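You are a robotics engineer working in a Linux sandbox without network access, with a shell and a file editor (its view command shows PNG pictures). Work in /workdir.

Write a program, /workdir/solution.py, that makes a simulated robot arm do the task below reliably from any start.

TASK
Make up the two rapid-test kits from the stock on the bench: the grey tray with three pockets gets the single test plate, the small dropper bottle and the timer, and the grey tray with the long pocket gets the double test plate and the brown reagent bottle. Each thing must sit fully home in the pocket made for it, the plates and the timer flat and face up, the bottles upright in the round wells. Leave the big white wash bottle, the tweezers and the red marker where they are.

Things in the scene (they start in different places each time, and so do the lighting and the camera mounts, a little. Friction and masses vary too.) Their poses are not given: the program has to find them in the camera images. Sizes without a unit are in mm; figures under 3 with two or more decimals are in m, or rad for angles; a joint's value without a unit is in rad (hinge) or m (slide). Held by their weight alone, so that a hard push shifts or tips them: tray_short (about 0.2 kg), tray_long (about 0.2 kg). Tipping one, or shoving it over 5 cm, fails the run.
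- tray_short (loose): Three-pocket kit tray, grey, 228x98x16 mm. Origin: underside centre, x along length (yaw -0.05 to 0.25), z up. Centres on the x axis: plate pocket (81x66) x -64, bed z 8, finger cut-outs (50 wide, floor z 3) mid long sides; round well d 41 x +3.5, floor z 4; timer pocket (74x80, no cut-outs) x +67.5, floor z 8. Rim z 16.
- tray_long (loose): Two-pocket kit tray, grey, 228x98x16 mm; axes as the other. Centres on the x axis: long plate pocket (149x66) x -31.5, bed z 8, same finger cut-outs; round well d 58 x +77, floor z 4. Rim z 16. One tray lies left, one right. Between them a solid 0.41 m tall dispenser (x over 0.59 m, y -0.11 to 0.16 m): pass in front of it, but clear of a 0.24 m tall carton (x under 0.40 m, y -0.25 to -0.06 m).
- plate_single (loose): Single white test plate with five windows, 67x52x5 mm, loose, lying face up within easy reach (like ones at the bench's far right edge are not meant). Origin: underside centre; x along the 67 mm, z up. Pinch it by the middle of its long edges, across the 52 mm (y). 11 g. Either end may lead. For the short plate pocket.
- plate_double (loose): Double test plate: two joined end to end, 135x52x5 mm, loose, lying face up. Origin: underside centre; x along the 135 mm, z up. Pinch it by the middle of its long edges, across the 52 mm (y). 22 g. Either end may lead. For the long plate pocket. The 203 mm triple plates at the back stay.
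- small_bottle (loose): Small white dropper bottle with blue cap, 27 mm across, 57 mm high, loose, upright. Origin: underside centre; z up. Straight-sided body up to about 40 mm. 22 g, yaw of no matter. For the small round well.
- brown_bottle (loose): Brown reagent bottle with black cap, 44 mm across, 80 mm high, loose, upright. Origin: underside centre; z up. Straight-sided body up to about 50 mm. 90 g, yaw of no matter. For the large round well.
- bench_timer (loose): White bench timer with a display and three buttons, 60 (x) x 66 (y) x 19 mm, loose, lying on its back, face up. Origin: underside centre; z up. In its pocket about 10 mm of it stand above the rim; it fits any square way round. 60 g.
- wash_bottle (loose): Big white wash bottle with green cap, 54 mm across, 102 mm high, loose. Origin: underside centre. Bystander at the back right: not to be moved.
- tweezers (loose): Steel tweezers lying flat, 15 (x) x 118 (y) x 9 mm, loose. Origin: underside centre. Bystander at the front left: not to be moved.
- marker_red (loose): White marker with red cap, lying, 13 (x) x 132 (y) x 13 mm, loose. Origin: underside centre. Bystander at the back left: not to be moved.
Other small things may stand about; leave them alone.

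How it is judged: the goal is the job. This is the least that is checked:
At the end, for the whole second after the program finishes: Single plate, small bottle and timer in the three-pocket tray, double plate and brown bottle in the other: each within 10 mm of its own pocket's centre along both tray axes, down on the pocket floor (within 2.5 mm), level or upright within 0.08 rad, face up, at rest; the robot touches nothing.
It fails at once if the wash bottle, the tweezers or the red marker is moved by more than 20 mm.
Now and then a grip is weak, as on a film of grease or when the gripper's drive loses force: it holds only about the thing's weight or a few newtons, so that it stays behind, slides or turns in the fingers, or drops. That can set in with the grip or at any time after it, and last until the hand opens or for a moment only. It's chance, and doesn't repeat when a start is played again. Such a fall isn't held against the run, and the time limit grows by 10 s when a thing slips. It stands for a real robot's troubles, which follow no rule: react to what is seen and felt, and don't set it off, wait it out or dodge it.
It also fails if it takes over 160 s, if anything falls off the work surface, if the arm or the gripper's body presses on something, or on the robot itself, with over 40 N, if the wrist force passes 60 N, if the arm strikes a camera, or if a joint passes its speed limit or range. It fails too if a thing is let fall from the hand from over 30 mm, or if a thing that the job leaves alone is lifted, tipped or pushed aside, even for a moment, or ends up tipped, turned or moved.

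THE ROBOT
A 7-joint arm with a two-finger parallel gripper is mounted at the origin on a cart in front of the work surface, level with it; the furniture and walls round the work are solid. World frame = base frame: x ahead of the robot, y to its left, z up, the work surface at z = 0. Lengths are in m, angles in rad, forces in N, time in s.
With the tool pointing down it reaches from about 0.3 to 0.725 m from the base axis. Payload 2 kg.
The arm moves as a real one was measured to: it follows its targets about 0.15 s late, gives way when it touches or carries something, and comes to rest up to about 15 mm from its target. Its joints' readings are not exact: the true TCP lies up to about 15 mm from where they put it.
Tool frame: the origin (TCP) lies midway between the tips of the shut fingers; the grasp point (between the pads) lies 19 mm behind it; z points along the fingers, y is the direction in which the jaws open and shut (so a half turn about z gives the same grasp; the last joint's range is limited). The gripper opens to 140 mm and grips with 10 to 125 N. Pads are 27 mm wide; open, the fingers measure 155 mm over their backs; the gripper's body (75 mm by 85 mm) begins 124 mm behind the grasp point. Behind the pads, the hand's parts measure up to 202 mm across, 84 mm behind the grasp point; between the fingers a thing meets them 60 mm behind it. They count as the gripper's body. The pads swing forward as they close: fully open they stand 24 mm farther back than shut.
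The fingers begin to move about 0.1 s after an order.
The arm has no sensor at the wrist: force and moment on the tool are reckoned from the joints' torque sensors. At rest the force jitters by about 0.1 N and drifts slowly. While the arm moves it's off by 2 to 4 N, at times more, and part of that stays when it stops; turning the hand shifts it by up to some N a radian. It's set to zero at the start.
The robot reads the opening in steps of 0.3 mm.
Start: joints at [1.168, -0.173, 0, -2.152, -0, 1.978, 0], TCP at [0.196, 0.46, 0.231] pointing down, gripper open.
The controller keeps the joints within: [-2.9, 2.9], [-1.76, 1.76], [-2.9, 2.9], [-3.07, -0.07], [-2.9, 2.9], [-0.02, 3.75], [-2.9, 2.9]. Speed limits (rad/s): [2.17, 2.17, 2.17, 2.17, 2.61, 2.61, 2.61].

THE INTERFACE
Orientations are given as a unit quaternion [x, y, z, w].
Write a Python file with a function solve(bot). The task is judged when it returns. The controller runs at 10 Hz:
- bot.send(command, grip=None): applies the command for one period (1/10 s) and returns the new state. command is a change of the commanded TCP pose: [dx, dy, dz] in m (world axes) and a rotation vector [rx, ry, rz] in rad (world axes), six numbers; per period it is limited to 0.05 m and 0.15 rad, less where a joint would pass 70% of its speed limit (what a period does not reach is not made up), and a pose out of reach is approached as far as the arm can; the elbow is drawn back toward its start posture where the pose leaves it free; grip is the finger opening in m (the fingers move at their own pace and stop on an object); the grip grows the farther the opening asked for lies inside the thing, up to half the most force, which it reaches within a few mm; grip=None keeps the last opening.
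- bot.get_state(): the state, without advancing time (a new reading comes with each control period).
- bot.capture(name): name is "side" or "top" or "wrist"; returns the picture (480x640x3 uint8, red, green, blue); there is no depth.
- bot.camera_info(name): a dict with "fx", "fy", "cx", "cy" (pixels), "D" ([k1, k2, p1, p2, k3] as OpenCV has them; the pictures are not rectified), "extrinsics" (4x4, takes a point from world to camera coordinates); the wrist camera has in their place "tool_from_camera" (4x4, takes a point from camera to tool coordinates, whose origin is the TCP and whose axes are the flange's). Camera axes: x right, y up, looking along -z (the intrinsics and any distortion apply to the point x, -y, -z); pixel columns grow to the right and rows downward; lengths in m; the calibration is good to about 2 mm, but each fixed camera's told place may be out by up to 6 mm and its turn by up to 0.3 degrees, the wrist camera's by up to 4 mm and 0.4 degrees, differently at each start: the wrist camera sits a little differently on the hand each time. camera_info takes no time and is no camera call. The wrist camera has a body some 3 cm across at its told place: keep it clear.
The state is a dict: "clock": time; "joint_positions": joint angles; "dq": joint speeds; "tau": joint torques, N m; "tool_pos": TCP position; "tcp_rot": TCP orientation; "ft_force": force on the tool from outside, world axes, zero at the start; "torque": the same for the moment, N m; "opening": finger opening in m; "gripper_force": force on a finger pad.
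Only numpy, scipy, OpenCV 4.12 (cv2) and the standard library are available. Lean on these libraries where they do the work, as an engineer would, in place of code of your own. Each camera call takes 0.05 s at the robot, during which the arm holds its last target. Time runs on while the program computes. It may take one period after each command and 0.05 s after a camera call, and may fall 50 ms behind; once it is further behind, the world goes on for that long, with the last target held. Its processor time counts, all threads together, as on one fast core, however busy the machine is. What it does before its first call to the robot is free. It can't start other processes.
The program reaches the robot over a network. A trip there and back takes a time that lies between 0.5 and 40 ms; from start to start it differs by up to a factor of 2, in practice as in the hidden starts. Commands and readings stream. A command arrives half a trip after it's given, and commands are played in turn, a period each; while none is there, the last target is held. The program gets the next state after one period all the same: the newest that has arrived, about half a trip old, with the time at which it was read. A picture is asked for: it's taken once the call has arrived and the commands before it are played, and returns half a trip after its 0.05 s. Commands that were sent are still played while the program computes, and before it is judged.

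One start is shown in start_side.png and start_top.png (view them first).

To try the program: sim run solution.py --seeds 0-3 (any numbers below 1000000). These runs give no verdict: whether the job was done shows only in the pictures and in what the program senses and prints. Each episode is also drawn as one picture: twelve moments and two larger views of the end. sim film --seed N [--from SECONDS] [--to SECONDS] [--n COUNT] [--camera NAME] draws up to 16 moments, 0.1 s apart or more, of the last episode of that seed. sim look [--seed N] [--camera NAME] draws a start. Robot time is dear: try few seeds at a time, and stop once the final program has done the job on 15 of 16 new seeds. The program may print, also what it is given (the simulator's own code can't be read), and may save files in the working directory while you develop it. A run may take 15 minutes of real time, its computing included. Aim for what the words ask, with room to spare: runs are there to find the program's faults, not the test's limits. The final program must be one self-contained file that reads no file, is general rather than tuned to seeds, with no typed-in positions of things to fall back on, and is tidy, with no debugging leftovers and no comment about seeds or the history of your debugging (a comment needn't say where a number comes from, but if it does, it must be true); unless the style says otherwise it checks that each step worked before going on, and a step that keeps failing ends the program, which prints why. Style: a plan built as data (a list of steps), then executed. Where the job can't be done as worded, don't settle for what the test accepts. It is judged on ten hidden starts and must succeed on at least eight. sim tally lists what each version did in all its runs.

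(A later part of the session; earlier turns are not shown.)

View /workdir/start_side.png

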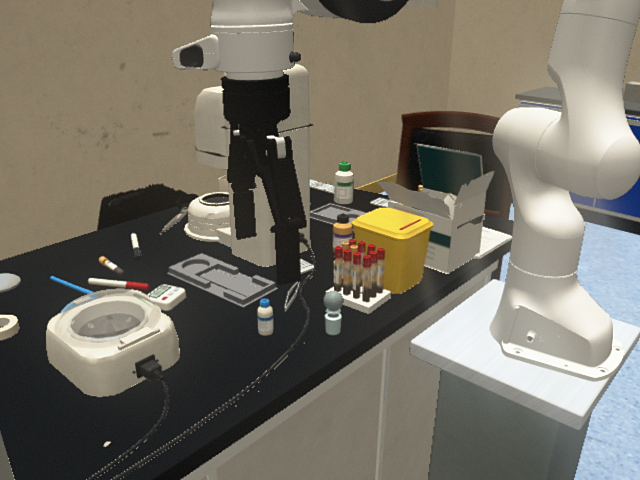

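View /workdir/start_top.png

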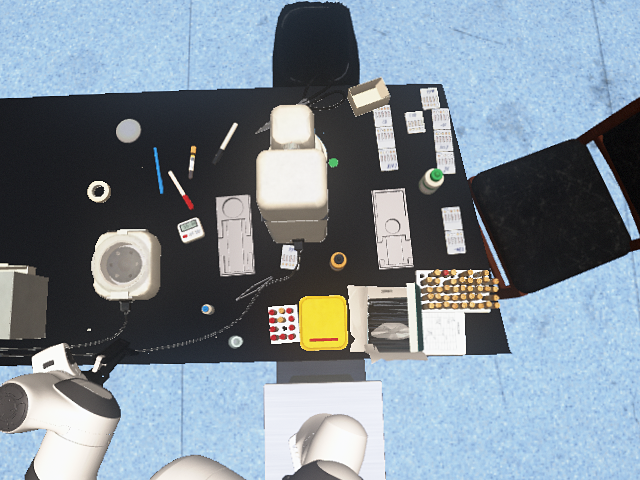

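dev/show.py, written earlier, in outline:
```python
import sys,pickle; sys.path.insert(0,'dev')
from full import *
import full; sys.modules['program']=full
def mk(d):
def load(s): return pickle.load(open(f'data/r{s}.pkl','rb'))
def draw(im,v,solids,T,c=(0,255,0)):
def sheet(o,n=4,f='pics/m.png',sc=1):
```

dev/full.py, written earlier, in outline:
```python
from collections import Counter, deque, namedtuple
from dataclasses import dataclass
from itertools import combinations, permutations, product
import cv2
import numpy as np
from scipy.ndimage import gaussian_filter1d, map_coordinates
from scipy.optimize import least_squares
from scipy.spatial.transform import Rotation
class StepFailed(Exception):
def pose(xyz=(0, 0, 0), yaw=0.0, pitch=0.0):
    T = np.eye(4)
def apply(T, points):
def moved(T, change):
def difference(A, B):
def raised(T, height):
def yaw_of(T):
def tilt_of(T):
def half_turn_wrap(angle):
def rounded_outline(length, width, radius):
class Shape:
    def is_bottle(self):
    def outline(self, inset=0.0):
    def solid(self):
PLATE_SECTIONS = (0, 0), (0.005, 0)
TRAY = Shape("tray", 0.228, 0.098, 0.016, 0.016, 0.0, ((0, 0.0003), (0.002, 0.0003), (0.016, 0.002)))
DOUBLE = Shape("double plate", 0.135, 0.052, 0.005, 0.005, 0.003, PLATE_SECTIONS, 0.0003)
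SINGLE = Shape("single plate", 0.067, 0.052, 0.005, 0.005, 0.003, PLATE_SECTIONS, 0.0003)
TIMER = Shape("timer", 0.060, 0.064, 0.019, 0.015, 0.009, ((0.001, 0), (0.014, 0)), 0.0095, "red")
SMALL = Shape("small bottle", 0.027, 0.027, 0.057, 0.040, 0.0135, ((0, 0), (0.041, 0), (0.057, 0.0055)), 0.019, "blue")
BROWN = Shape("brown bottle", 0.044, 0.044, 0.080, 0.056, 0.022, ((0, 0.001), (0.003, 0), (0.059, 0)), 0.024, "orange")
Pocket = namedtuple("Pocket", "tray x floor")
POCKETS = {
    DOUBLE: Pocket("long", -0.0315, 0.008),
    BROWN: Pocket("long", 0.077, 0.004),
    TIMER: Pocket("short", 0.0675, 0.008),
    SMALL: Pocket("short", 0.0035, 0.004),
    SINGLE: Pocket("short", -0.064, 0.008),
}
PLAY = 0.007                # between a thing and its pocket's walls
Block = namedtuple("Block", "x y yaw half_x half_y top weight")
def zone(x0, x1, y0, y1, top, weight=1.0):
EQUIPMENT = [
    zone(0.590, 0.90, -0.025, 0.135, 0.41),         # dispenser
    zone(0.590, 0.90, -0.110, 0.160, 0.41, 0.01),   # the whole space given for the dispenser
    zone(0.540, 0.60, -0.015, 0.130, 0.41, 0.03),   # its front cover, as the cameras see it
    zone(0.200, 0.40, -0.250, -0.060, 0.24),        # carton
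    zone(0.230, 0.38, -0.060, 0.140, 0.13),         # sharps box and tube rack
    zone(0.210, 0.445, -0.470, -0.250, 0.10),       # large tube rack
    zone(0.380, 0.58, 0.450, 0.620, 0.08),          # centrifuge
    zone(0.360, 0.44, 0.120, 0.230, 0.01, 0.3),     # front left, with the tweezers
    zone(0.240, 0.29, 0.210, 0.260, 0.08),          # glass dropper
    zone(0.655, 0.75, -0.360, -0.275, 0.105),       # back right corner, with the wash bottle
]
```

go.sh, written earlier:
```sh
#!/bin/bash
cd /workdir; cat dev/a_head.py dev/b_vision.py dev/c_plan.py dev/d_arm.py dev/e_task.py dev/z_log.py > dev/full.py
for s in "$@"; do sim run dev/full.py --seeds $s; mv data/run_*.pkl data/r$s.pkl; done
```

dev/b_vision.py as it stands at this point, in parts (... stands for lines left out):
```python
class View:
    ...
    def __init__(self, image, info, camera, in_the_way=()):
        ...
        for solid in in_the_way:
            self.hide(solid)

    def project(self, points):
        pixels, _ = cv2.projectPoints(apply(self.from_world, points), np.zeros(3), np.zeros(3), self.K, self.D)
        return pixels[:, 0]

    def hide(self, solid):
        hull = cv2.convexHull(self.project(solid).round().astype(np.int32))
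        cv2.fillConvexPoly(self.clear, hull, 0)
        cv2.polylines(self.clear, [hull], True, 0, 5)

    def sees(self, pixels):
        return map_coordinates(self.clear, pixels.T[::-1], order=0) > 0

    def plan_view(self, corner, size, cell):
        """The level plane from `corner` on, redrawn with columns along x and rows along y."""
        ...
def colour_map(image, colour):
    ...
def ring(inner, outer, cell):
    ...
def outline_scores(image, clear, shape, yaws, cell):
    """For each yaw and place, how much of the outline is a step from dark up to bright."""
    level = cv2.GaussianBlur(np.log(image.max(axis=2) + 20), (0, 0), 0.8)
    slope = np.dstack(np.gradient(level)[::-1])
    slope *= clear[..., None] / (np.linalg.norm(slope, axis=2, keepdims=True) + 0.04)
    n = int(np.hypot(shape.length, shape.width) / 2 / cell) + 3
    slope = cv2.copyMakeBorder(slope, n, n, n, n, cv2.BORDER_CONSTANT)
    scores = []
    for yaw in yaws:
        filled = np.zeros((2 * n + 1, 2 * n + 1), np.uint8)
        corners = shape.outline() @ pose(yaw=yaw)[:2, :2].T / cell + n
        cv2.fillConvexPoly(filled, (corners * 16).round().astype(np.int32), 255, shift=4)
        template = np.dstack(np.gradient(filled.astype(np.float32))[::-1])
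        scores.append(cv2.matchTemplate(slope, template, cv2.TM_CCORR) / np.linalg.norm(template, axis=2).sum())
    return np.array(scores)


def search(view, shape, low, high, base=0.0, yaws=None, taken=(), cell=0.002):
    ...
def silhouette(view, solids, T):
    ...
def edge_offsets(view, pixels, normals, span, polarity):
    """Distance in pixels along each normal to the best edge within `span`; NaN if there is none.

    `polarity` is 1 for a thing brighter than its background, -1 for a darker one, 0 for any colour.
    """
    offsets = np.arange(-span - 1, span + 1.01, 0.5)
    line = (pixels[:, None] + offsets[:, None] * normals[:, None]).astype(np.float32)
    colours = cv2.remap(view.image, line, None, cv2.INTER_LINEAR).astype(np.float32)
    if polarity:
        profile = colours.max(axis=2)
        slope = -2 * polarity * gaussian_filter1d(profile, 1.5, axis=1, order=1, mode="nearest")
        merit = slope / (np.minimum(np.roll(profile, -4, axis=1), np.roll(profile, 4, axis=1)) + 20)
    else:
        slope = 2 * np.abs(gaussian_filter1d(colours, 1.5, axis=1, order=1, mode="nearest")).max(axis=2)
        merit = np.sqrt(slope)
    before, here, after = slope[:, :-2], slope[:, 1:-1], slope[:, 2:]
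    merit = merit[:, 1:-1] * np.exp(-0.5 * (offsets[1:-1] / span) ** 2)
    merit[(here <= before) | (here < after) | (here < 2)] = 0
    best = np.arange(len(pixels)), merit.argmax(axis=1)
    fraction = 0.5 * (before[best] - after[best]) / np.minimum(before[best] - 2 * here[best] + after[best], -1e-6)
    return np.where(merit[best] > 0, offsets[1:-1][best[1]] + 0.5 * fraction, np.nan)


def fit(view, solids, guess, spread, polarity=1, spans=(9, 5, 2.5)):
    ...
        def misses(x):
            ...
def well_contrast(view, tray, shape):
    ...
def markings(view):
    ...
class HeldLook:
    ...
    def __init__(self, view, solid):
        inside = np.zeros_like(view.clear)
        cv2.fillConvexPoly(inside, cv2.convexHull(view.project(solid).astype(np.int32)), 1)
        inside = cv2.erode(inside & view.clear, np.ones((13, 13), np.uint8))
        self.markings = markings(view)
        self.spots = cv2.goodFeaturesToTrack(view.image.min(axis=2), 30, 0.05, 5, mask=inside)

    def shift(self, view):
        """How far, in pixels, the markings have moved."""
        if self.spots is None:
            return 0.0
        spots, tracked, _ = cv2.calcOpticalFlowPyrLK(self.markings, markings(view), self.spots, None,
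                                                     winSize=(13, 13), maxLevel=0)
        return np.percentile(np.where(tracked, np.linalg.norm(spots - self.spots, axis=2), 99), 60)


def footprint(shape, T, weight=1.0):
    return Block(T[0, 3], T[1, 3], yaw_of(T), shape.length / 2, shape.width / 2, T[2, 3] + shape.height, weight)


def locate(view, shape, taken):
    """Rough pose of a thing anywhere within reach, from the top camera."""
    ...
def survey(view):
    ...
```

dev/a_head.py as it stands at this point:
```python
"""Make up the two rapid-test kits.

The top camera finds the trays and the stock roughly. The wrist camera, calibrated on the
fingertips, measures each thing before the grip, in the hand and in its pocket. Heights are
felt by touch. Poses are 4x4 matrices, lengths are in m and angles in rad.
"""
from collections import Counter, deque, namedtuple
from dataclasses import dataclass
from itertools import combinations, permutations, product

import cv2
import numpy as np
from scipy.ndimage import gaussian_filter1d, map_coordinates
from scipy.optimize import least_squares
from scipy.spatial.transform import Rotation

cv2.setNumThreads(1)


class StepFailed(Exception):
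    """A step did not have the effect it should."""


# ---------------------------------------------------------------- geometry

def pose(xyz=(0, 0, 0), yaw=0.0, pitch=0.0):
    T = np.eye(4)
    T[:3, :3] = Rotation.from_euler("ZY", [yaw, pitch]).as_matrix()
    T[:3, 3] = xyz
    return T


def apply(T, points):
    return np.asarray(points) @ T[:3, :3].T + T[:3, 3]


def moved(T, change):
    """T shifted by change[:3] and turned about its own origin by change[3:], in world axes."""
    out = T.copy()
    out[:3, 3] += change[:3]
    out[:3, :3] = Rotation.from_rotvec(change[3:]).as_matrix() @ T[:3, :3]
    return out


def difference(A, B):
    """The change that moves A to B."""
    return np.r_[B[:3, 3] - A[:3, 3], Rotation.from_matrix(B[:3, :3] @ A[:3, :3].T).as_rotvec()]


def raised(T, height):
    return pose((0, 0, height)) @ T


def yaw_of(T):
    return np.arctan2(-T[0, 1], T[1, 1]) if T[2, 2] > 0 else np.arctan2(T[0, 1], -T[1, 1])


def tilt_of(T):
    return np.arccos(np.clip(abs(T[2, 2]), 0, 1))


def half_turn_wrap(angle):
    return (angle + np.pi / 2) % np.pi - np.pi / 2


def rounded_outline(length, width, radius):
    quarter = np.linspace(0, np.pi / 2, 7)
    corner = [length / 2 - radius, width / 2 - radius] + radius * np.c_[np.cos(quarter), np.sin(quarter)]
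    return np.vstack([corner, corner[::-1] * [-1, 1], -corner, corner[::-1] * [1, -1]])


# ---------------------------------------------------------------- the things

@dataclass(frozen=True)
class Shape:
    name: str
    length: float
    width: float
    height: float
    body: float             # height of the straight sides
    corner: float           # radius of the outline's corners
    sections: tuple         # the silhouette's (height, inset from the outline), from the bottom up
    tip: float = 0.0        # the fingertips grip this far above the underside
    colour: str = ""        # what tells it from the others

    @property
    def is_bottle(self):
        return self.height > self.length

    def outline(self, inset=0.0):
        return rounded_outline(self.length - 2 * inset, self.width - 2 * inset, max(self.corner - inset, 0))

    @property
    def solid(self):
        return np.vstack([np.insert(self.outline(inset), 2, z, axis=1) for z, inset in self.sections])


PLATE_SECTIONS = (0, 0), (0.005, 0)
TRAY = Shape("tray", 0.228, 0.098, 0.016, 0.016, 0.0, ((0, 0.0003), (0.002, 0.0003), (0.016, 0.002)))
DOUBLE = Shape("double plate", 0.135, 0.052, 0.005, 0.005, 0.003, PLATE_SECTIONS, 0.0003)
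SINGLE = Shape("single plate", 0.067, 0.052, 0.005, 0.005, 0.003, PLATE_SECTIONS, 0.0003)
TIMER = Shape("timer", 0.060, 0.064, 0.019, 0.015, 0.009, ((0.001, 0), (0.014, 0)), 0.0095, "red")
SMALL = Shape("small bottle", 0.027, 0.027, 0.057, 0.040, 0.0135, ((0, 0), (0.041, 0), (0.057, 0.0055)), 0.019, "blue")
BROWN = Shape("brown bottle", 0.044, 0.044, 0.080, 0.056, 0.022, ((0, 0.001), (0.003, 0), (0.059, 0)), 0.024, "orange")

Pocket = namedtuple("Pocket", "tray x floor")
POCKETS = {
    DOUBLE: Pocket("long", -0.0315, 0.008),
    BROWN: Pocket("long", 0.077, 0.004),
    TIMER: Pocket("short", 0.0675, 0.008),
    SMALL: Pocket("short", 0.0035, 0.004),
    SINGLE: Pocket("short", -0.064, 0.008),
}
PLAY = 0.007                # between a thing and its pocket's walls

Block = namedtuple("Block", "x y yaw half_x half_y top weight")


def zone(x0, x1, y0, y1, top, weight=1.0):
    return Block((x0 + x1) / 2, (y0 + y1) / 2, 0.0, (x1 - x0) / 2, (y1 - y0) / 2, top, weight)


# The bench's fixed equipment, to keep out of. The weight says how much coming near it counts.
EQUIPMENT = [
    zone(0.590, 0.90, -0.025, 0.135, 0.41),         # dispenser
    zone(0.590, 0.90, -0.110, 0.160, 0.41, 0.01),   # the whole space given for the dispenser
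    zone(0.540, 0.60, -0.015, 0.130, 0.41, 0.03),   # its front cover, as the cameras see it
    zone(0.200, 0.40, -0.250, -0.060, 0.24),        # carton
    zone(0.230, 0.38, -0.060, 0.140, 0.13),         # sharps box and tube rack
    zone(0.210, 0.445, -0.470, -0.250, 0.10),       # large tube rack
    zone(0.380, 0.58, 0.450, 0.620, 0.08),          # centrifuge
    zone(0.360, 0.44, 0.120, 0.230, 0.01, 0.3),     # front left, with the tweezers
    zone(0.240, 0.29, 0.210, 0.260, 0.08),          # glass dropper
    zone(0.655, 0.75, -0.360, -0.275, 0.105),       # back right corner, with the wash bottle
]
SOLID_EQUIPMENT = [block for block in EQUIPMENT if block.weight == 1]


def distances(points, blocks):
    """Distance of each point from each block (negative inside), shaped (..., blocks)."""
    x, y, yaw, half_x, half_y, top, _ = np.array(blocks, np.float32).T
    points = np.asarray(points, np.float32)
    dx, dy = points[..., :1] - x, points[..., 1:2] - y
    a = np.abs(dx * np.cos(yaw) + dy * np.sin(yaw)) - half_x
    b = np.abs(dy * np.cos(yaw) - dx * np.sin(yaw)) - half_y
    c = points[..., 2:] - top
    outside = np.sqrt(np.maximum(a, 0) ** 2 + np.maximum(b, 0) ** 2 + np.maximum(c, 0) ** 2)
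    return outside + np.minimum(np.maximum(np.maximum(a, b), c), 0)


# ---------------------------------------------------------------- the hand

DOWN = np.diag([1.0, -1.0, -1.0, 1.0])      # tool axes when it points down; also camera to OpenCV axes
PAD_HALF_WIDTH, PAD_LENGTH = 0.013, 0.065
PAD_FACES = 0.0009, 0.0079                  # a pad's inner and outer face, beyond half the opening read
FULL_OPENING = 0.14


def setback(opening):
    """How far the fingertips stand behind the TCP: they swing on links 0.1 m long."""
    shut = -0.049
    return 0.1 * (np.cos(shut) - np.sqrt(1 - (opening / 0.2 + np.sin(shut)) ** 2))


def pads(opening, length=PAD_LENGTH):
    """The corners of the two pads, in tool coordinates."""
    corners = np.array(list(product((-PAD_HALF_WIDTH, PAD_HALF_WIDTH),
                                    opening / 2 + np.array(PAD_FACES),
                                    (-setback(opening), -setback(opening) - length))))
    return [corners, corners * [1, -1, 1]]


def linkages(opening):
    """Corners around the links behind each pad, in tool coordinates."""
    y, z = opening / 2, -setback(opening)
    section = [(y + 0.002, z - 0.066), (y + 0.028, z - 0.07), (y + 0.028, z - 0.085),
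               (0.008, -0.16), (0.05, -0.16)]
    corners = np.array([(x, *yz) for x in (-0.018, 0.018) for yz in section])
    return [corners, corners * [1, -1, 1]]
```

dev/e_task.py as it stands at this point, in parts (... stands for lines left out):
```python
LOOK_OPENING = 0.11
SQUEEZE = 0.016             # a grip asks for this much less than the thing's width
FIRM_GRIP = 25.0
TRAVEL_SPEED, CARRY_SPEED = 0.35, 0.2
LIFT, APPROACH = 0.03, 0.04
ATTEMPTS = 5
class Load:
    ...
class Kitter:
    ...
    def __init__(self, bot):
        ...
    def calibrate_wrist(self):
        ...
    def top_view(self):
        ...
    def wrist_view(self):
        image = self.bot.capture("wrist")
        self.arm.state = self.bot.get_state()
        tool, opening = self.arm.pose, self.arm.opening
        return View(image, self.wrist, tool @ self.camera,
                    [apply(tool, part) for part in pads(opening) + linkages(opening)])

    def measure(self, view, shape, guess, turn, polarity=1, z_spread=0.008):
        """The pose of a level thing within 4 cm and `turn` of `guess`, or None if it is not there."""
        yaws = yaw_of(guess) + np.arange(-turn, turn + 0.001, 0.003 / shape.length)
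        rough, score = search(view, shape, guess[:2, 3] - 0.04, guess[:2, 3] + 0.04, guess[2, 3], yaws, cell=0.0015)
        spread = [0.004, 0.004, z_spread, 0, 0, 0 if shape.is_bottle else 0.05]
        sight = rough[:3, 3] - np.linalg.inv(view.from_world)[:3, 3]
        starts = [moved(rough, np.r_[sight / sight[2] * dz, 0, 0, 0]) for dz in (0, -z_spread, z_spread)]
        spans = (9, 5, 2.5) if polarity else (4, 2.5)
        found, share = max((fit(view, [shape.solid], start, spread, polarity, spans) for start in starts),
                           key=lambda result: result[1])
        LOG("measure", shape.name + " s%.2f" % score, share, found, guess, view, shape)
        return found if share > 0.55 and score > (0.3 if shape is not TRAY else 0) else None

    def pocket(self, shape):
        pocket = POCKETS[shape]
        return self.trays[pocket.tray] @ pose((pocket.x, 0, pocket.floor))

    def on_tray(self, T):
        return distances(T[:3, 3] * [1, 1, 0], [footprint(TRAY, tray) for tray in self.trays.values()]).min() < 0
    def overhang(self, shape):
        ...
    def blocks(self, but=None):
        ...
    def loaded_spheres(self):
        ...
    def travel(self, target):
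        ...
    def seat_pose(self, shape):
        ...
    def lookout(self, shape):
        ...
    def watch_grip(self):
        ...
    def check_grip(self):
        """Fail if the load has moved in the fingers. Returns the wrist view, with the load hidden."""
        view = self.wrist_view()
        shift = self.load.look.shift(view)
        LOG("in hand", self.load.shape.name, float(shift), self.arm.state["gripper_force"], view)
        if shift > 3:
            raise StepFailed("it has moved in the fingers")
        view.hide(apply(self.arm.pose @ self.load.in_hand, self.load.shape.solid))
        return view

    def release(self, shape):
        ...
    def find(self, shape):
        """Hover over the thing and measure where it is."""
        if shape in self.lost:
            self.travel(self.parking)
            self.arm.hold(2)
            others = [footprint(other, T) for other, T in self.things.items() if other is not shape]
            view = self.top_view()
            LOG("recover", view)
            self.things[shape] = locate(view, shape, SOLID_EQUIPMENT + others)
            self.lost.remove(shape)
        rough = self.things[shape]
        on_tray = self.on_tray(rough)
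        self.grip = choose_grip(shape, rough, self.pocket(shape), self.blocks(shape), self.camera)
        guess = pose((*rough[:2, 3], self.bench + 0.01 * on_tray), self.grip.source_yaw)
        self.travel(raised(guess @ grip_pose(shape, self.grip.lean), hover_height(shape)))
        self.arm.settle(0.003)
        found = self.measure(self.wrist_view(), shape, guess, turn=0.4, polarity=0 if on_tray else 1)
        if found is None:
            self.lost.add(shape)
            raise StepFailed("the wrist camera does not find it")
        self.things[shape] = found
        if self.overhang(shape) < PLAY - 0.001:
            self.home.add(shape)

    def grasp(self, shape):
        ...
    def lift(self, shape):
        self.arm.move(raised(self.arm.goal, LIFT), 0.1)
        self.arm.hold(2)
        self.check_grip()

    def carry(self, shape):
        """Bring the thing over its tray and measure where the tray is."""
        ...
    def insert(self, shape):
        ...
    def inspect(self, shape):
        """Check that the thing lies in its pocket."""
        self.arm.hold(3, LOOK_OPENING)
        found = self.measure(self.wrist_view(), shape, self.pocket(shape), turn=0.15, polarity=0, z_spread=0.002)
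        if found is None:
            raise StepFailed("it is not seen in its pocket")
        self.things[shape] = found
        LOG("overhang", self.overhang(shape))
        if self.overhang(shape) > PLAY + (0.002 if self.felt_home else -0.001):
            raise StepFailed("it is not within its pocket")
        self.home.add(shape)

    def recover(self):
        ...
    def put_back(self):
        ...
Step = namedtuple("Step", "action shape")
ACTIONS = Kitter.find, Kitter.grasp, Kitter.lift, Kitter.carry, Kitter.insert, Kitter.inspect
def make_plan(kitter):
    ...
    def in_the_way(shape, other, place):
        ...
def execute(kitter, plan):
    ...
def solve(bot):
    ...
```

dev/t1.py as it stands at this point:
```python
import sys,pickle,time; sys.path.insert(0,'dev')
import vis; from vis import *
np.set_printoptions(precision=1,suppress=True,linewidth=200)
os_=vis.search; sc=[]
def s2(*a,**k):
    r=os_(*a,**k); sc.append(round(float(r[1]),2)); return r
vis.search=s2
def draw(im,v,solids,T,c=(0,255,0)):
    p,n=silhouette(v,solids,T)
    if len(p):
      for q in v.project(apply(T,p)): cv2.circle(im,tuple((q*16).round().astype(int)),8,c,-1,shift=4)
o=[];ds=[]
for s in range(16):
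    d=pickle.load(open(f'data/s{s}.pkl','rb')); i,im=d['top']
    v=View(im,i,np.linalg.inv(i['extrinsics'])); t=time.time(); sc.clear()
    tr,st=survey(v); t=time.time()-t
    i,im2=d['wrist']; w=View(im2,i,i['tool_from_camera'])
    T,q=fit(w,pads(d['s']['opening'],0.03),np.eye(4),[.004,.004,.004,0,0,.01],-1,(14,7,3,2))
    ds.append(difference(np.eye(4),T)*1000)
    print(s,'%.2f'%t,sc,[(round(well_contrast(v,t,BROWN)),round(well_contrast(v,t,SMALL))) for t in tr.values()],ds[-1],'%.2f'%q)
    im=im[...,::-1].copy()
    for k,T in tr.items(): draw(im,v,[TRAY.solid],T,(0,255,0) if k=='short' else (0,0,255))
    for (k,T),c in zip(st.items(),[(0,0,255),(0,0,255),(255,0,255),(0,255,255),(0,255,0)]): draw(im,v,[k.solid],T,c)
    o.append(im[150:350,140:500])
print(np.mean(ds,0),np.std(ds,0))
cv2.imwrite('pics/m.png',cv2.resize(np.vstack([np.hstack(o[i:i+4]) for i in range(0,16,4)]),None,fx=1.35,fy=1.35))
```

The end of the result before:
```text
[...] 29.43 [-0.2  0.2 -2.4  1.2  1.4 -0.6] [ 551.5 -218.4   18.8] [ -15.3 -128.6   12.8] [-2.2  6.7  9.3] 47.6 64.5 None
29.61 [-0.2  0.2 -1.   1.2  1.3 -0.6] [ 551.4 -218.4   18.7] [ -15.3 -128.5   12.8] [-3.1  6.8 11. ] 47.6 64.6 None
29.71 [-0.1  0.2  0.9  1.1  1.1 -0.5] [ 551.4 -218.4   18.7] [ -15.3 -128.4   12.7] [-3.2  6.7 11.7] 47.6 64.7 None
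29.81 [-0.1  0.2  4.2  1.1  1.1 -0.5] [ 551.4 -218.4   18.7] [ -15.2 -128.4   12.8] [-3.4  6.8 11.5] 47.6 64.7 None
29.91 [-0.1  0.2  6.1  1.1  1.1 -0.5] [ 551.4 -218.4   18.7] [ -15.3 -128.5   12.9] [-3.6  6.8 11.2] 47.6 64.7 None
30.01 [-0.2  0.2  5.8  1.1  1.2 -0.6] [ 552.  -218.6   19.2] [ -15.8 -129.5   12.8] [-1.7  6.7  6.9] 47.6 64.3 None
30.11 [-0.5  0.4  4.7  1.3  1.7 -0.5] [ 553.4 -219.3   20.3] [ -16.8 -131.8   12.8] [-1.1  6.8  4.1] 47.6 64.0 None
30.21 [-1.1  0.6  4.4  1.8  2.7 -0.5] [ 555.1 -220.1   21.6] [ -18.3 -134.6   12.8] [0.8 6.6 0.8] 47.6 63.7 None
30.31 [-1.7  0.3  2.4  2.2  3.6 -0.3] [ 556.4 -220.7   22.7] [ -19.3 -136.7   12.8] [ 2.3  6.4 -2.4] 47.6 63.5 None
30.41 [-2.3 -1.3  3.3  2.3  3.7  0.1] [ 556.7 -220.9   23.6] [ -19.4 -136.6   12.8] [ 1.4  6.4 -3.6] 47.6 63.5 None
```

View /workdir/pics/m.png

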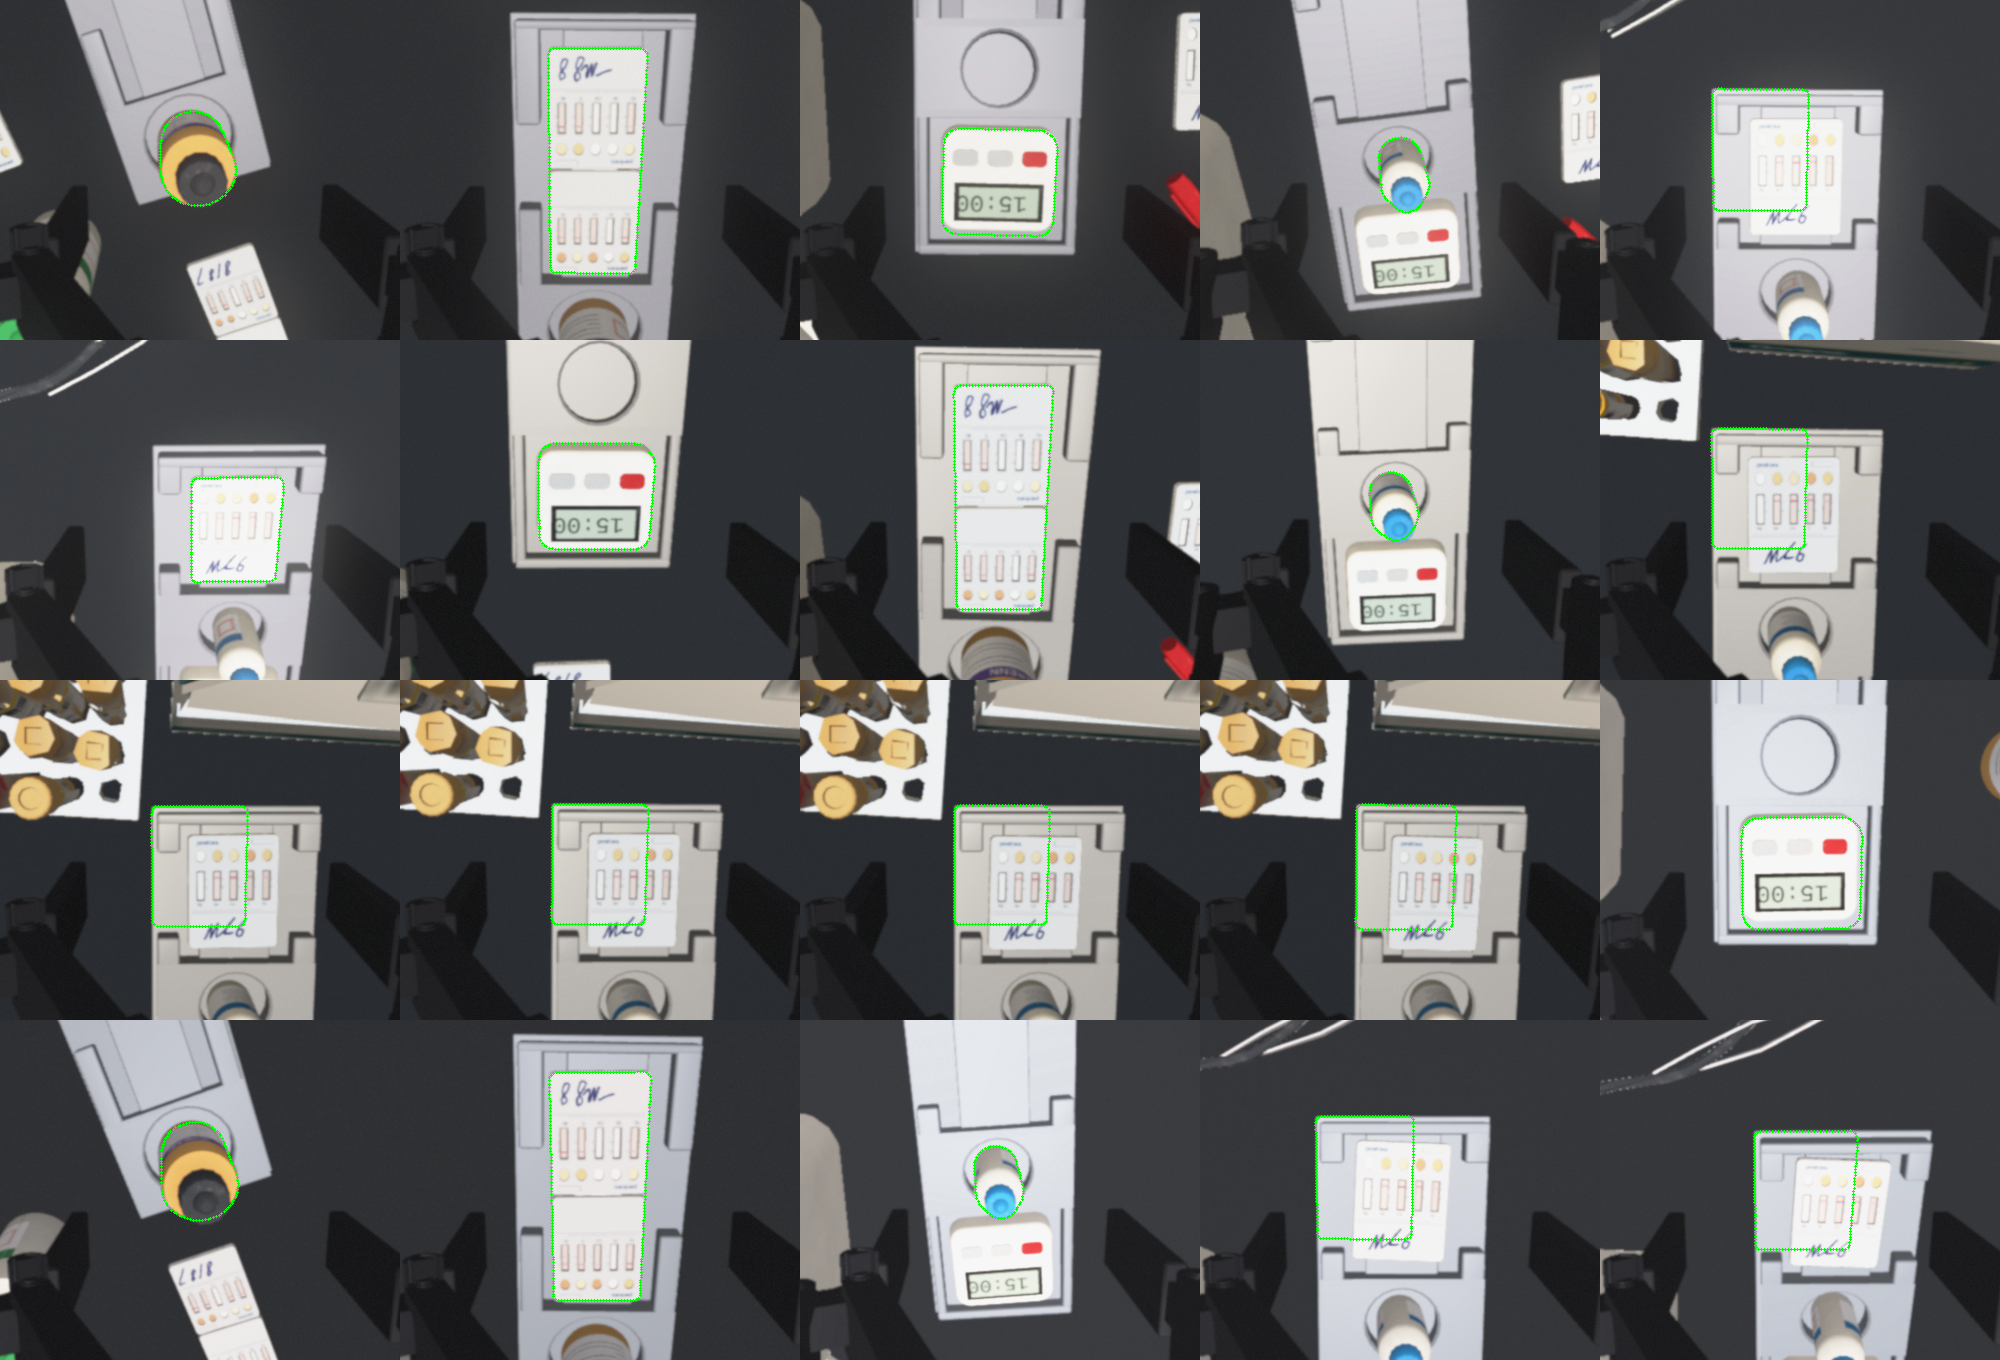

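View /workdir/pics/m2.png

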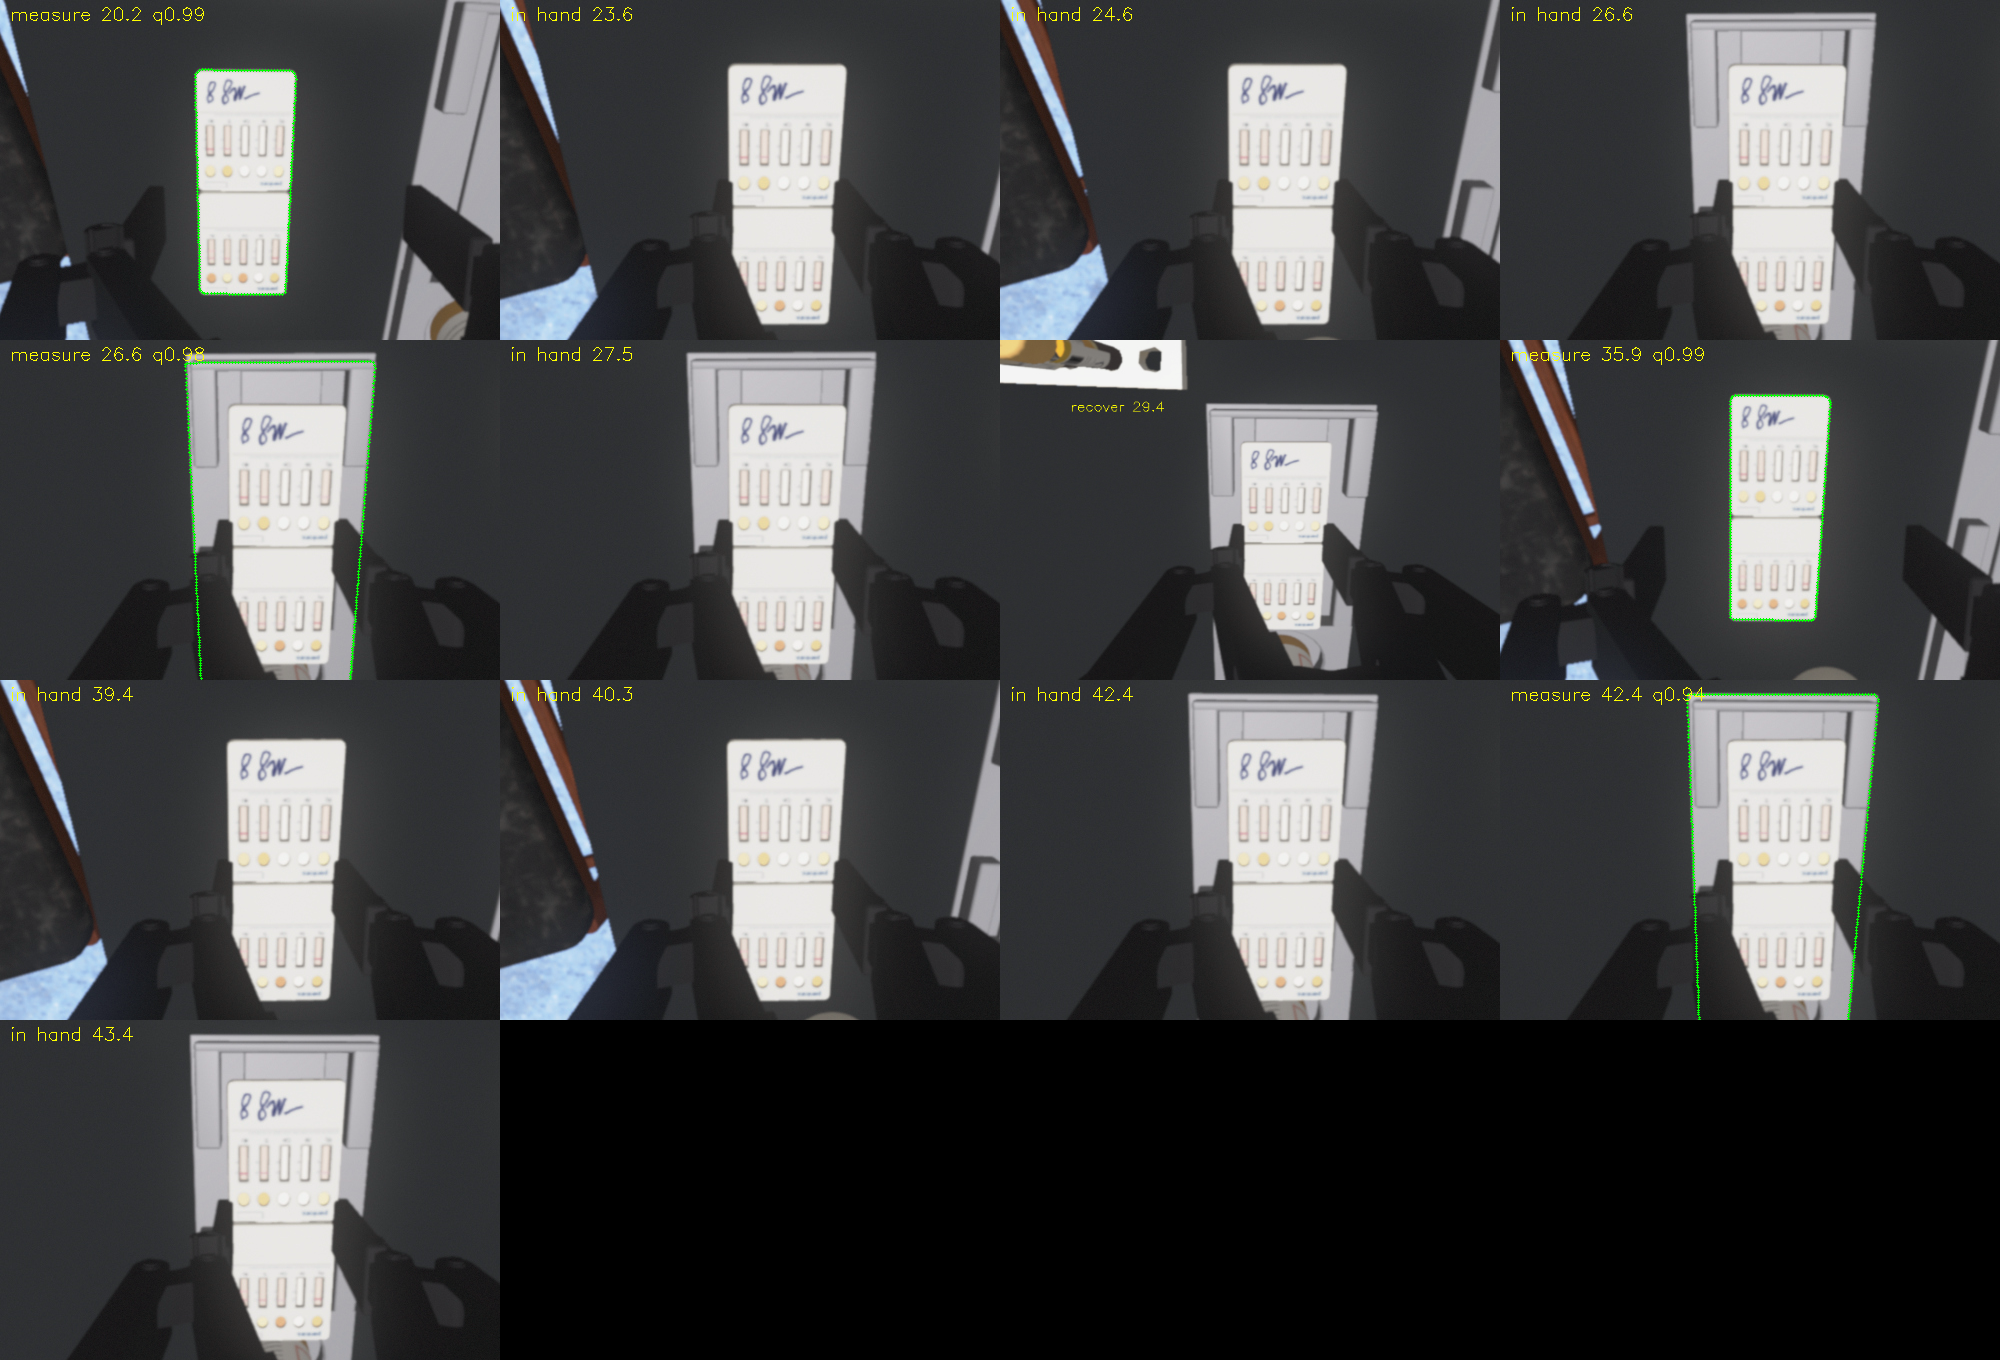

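```bash
cd /workdir; python3 - <<'E'
s=open('dev/b_vision.py').read()
a=s.index('    offsets = np.arange(-span - 1'); b=s.index("    merit[(here <= before)")
s=s[:a]+'''    offsets = np.arange(-span - 8, span + 8.01, 0.5)
    line = (pixels[:, None] + offsets[:, None] * normals[:, None]).astype(np.float32)
    colours = cv2.remap(view.image, line, None, cv2.INTER_LINEAR).astype(np.float32)
    if polarity:
        profile = colours.max(axis=2)
        slope = -2 * polarity * gaussian_filter1d(profile, 1.5, axis=1, order=1)
        # The dark side must stay dark for some way, unlike a shadow line within the thing.
        dark = np.roll(maximum_filter1d(profile, 11, axis=1), -9 * polarity, axis=1)
        merit = slope / (dark + 20) * (dark < profile)
    else:
        slope = 2 * np.abs(gaussian_filter1d(colours, 1.5, axis=1, order=1)).max(axis=2)
        merit = np.sqrt(slope)
    before, here, after = slope[:, :-2], slope[:, 1:-1], slope[:, 2:]
    merit = (merit * np.exp(-0.5 * (offsets / span) ** 2) * (np.abs(offsets) <= span))[:, 1:-1]
'''+s[b:]
s=s.replace('''    def hide(self, solid):
        hull = cv2.convexHull(self.project(solid).round().astype(np.int32))
        cv2.fillConvexPoly(self.clear, hull, 0)
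        cv2.polylines(self.clear, [hull], True, 0, 5)
''','''    def hull(self, solid):
        return cv2.convexHull(self.project(solid).round().astype(np.int32))

    def hide(self, solid):
        cv2.fillConvexPoly(self.clear, self.hull(solid), 0)
        self.hide_outline(solid, 5)

    def hide_outline(self, solid, thickness):
        cv2.polylines(self.clear, [self.hull(solid)], True, 0, thickness)
''').replace("keepdims=True) + 0.04)","keepdims=True) + 0.02)")
s=s.replace("cv2.convexHull(view.project(solid).astype(np.int32)), 1)","view.hull(solid), 1)")
a=s.index('        self.markings = markings(view)'); b=s.index("def footprint(")
s=s[:a]+'''        spots = cv2.goodFeaturesToTrack(view.image.min(axis=2), 30, 0.05, 5, mask=inside)
        self.spots = [] if spots is None else spots[:, 0].tolist()
        self.markings = markings(view)

    def shift(self, view, patch=13, reach=8):
        """How far, in pixels, the markings have moved; those not found count as beyond `reach`."""
        now, shifts = markings(view), [0.0]
        for spot in self.spots:
            match = cv2.matchTemplate(cv2.getRectSubPix(now, (patch + 2 * reach,) * 2, spot),
                                      cv2.getRectSubPix(self.markings, (patch,) * 2, spot), cv2.TM_CCOEFF_NORMED)
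            _, likeness, _, place = cv2.minMaxLoc(match)
            shifts.append(np.linalg.norm(np.subtract(place, reach)) if likeness > 0.6 else 2 * reach)
        return np.percentile(shifts, 60)


'''+s[b:]
open('dev/b_vision.py','w').write(s)
s=open('dev/a_head.py').read()
s=s.replace("gaussian_filter1d, map_coordinates","gaussian_filter1d, map_coordinates, maximum_filter1d")
open('dev/a_head.py','w').write(s)
s=open('dev/e_task.py').read()
a=s.index('    def measure('); b=s.index("    def pocket(")
s=s[:a]+'''    def measure(self, view, shape, guess, turn):
        """The pose of a level thing within 4 cm and `turn` of `guess`, or None if it is not there."""
        on_tray = shape is not TRAY and self.on_tray(guess)
        if on_tray:
            for tray in self.trays.values():
                if np.linalg.norm(tray[:2, 3] - guess[:2, 3]) < TRAY.length:
                    view.hide_outline(apply(tray, TRAY.solid), 13)
        polarity, spans, z_spread = (0, (4, 2.5), 0.002) if on_tray else (1, (12, 5, 2.5), 0.008)
        yaws = yaw_of(guess) + np.arange(-turn, turn + 0.001, 0.003 / shape.length)
        rough, score = search(view, shape, guess[:2, 3] - 0.04, guess[:2, 3] + 0.04, guess[2, 3], yaws, cell=0.0015)
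        sight = rough[:3, 3] - np.linalg.inv(view.from_world)[:3, 3]
        starts = [moved(rough, np.r_[sight / sight[2] * dz, 0, 0, 0]) for dz in (0, -z_spread, z_spread)]
        spread = [0.004, 0.004, z_spread, 0, 0, 0 if shape.is_bottle else 0.05]
        found, share = max((fit(view, [shape.solid], start, spread, polarity, spans) for start in starts),
                           key=lambda result: result[1])
        LOG("measure", shape.name + " s%.2f" % score, share, found, guess, view, shape)
        return found if share > 0.55 and score > 0.25 else None

'''+s[b:]
s=s.replace(", turn=0.4, polarity=0 if on_tray else 1)",", turn=0.4)").replace(", turn=0.15, polarity=0, z_spread=0.002)",", turn=0.15)").replace("        on_tray = self.on_tray(rough)\n","").replace("0.01 * on_tray","0.01 * self.on_tray(rough)").replace("if shift > 3:","if shift > 4.5:")
s=s.replace('''        self.arm.hold(2)
        self.check_grip()

    def carry''','''        self.arm.hold(2)
        self.check_grip()
        if self.arm.state["gripper_force"] < FIRM_GRIP:
            raise StepFailed("the grip has gone weak")

    def carry''')
open('dev/e_task.py','w').write(s)
E
dev/go.sh; python3 dev/t1.py >/dev/null; cat > dev/t7.py <<'E'
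import sys; sys.path.insert(0,'dev')
from show import *
np.set_printoptions(precision=1,suppress=True,linewidth=200)
rng=np.random.default_rng(0); last=[]
full.LOG=lambda *a: last.append(a)
for s in sys.argv[1:]:
  K=Kitter.__new__(Kitter); K.trays={}; look=None
  for tag,t,a in load(s)[0]:
    if tag=='in hand':
        v=mk(a[3])
        if a[1]==0.0 and not look: look=1
    if tag=='measure':
        sh=SH[a[5]]
        if sh is TRAY: K.trays[a[2][1,3]>0]=a[2]
        if not K.trays: K.trays[0]=pose((0,0,0))
        r=[];q=[]
        for k in range(5):
            g=moved(a[3],np.r_[rng.uniform(-.015,.015,2),rng.uniform(-.003,.003),0,0,0]*(k>0)); K.measure(mk(a[4]),sh,g,0.06 if sh is TRAY else .4); r.append(difference(a[2],last[-1][3])*1000); q.append(last[-1][2])
        r=np.array(r); flag=np.abs(r[:,:2]).max()>1.5 or min(q)<.7
        if flag or '-v' in sys.argv: print(s,'%.0f'%t,last[-1][1],'tray' if K.on_tray(a[3]) else '','was q%.2f'%a[1],'q %.2f-%.2f'%(min(q),max(q)),r.mean(0)[[0,1,2,5]],np.ptp(r,axis=0)[[0,1,2,5]])
E
python3 dev/t7.py 4 5 6; python3 - <<'E'
import sys,pickle; sys.path.insert(0,'dev')
from full import *
np.set_printoptions(precision=1,suppress=True,linewidth=200)
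r=[]
for s in range(16):
    d=pickle.load(open(f'data/s{s}.pkl','rb')); i,im=d['wrist']
    T,q=fit(View(im,i,i['tool_from_camera']),pads(d['s']['opening'],.03),np.eye(4),[.004,.004,.004,0,0,.01],-1,(14,7,3,2)); r.append(np.r_[difference(np.eye(4),T)*1000,q*100])
print(np.mean(r,0),np.std(r,0),np.min(r,0))
E
cat dev/a_head.py dev/b_vision.py > dev/vis.py; python3 dev/t1.py | cut -c1-80
```

```text
4 13 tray s0.46 tray was q0.98 q 0.89-0.89 [-4.2 -0.  -0.5 -0.2] [0. 0. 0. 0.]
4 27 tray s0.52 tray was q0.98 q 0.94-0.94 [-4.3 -0.  -0.  -0.1] [0. 0. 0. 0.]
4 63 timer s0.78 tray was q0.70 q 0.70-0.71 [-0.   0.  -0.4  0.6] [0.  0.  0.4 1.1]
4 93 single plate s0.54 tray was q0.56 q 1.00-1.00 [17.8 20.2 -9.1  7.5] [0.  0.  0.2 0.1]
5 21 brown bottle s0.71 tray was q0.83 q 0.79-0.87 [-1.  -1.4  4.1  0. ] [0.7 1.6 6.1 0. ]
5 38 timer s0.77 tray was q0.77 q 0.68-0.77 [ 0.5  0.  -0.3  1. ] [2.2 0.1 0.5 3. ]
5 73 small bottle s1.00 tray was q0.79 q 0.77-0.82 [ 0.7  0.2 -2.3  0. ] [1.7 0.5 5.9 0. ]
5 92 single plate s0.51 tray was q0.66 q 1.00-1.00 [15.9 20.7 -8.2 13.9] [0.  0.  0.2 0.3]
5 94 single plate s0.58 tray was q0.69 q 1.00-1.00 [ 17.7  22.2 -14.9  13.4] [0.1 0.1 0.5 0.6]
5 102 single plate s0.61 tray was q0.67 q 1.00-1.00 [ 18.3  22.1 -14.7   3.5] [0.  0.  0.1 0.2]
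5 109 single plate s0.62 tray was q0.68 q 1.00-1.00 [ 18.8  21.7 -12.   -7.1] [0.1 0.1 0.3 0.8]
5 117 single plate s0.65 tray was q0.68 q 1.00-1.00 [ 20.6  20.9 -24.3 -20.4] [0.1 0.1 0.3 0.2]
6 18 timer s0.70 tray was q0.70 q 0.69-0.74 [  1.4   0.6 -13.5   6.3] [ 1.   2.3 11.2  2. ]
6 29 tray s0.51 tray was q0.99 q 0.89-0.89 [-4.3 -0.2 -0.6  0.1] [0. 0. 0. 0.]
6 34 brown bottle s0.69 tray was q0.70 q 0.67-0.70 [ 0.3 -0.  -0.4  0. ] [1.6 0.4 3.1 0. ]
6 78 single plate s0.51 tray was q0.57 q 1.00-1.00 [ 13.7  21.4  -7.8 -37.5] [0.  0.  0.2 0.2]
6 81 single plate s0.58 tray was q0.67 q 1.00-1.00 [ 21.6  23.6 -18.  -36.3] [0.1 0.  0.2 0.3]
[ 2.4 -0.5  0.   0.   0.   1.4 65.9] [1.6 1.7 1.7 0.  0.  3.1 0.5] [-1.1 -2.9 -2.4  0.   0.  -3.5 65.2]
0 2.47 [0.87, 0.87, 0.89, 0.98, 0.89, 1.0, 0.9] [(2, 22), (28, 4)] [ 4.  -1.5 -0
1 2.42 [0.9, 0.85, 0.88, 0.79, 0.89, 1.0, 0.83] [(2, 30), (26, 3)] [ 3.4  2.2  0
2 2.41 [0.88, 0.91, 0.95, 0.97, 0.91, 1.0, 0.82] [(2, 31), (39, 4)] [ 4.7 -1.4  
3 2.55 [0.9, 0.89, 0.91, 1.0, 0.89, 1.0, 0.89] [(2, 38), (36, 3)] [ 1.7 -0.5 -1.
4 2.65 [0.88, 0.87, 0.93, 1.0, 0.91, 1.0, 0.95] [(2, 30), (52, 4)] [ 0.8 -0.6  3
5 2.60 [0.92, 0.91, 0.93, 0.98, 0.79, 1.0, 0.95] [(2, 39), (41, 4)] [-1.1 -1.6  
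6 2.61 [0.88, 0.9, 0.89, 0.8, 0.88, 1.0, 0.89] [(2, 29), (50, 3)] [ 2.1 -1.7 -2.
7 2.59 [0.88, 0.92, 0.9, 0.72, 0.9, 1.0, 0.93] [(2, 30), (46, 3)] [ 2.1  0.3 -0.
8 2.59 [0.88, 0.91, 0.91, 0.91, 0.93, 1.0, 0.91] [(2, 37), (44, 3)] [ 2.9  0.5 -
9 2.63 [0.87, 0.89, 0.95, 0.95, 0.89, 1.0, 0.9] [(2, 44), (53, 4)] [ 1.5 -2.4 -0
10 2.67 [0.9, 0.85, 0.89, 0.69, 0.9, 1.0, 0.92] [(2, 22), (31, 4)] [ 3.9  2.2  2
11 2.69 [0.87, 0.9, 0.94, 0.92, 0.92, 1.0, 0.88] [(2, 21), (37, 2)] [ 4.8 -2.2  
12 2.68 [0.92, 0.88, 0.88, 0.92, 0.93, 1.0, 0.91] [(2, 38), (43, 3)] [ 0.6 -0.  
13 2.67 [0.87, 0.9, 0.94, 0.78, 0.88, 1.0, 0.9] [(2, 36), (31, 2)] [ 1.6 -2.9 -1
14 2.68 [0.88, 0.86, 0.88, 0.96, 0.89, 1.0, 0.92] [(2, 32), (31, 4)] [ 3.4 -1.3 
15 2.68 [0.88, 0.89, 0.92, 0.97, 0.88, 1.0, 0.8] [(2, 36), (55, 3)] [ 1.6  3.3 -
[ 2.4 -0.5  0.   0.   0.   1.4] [1.6 1.7 1.7 0.  0.  3.1]
```

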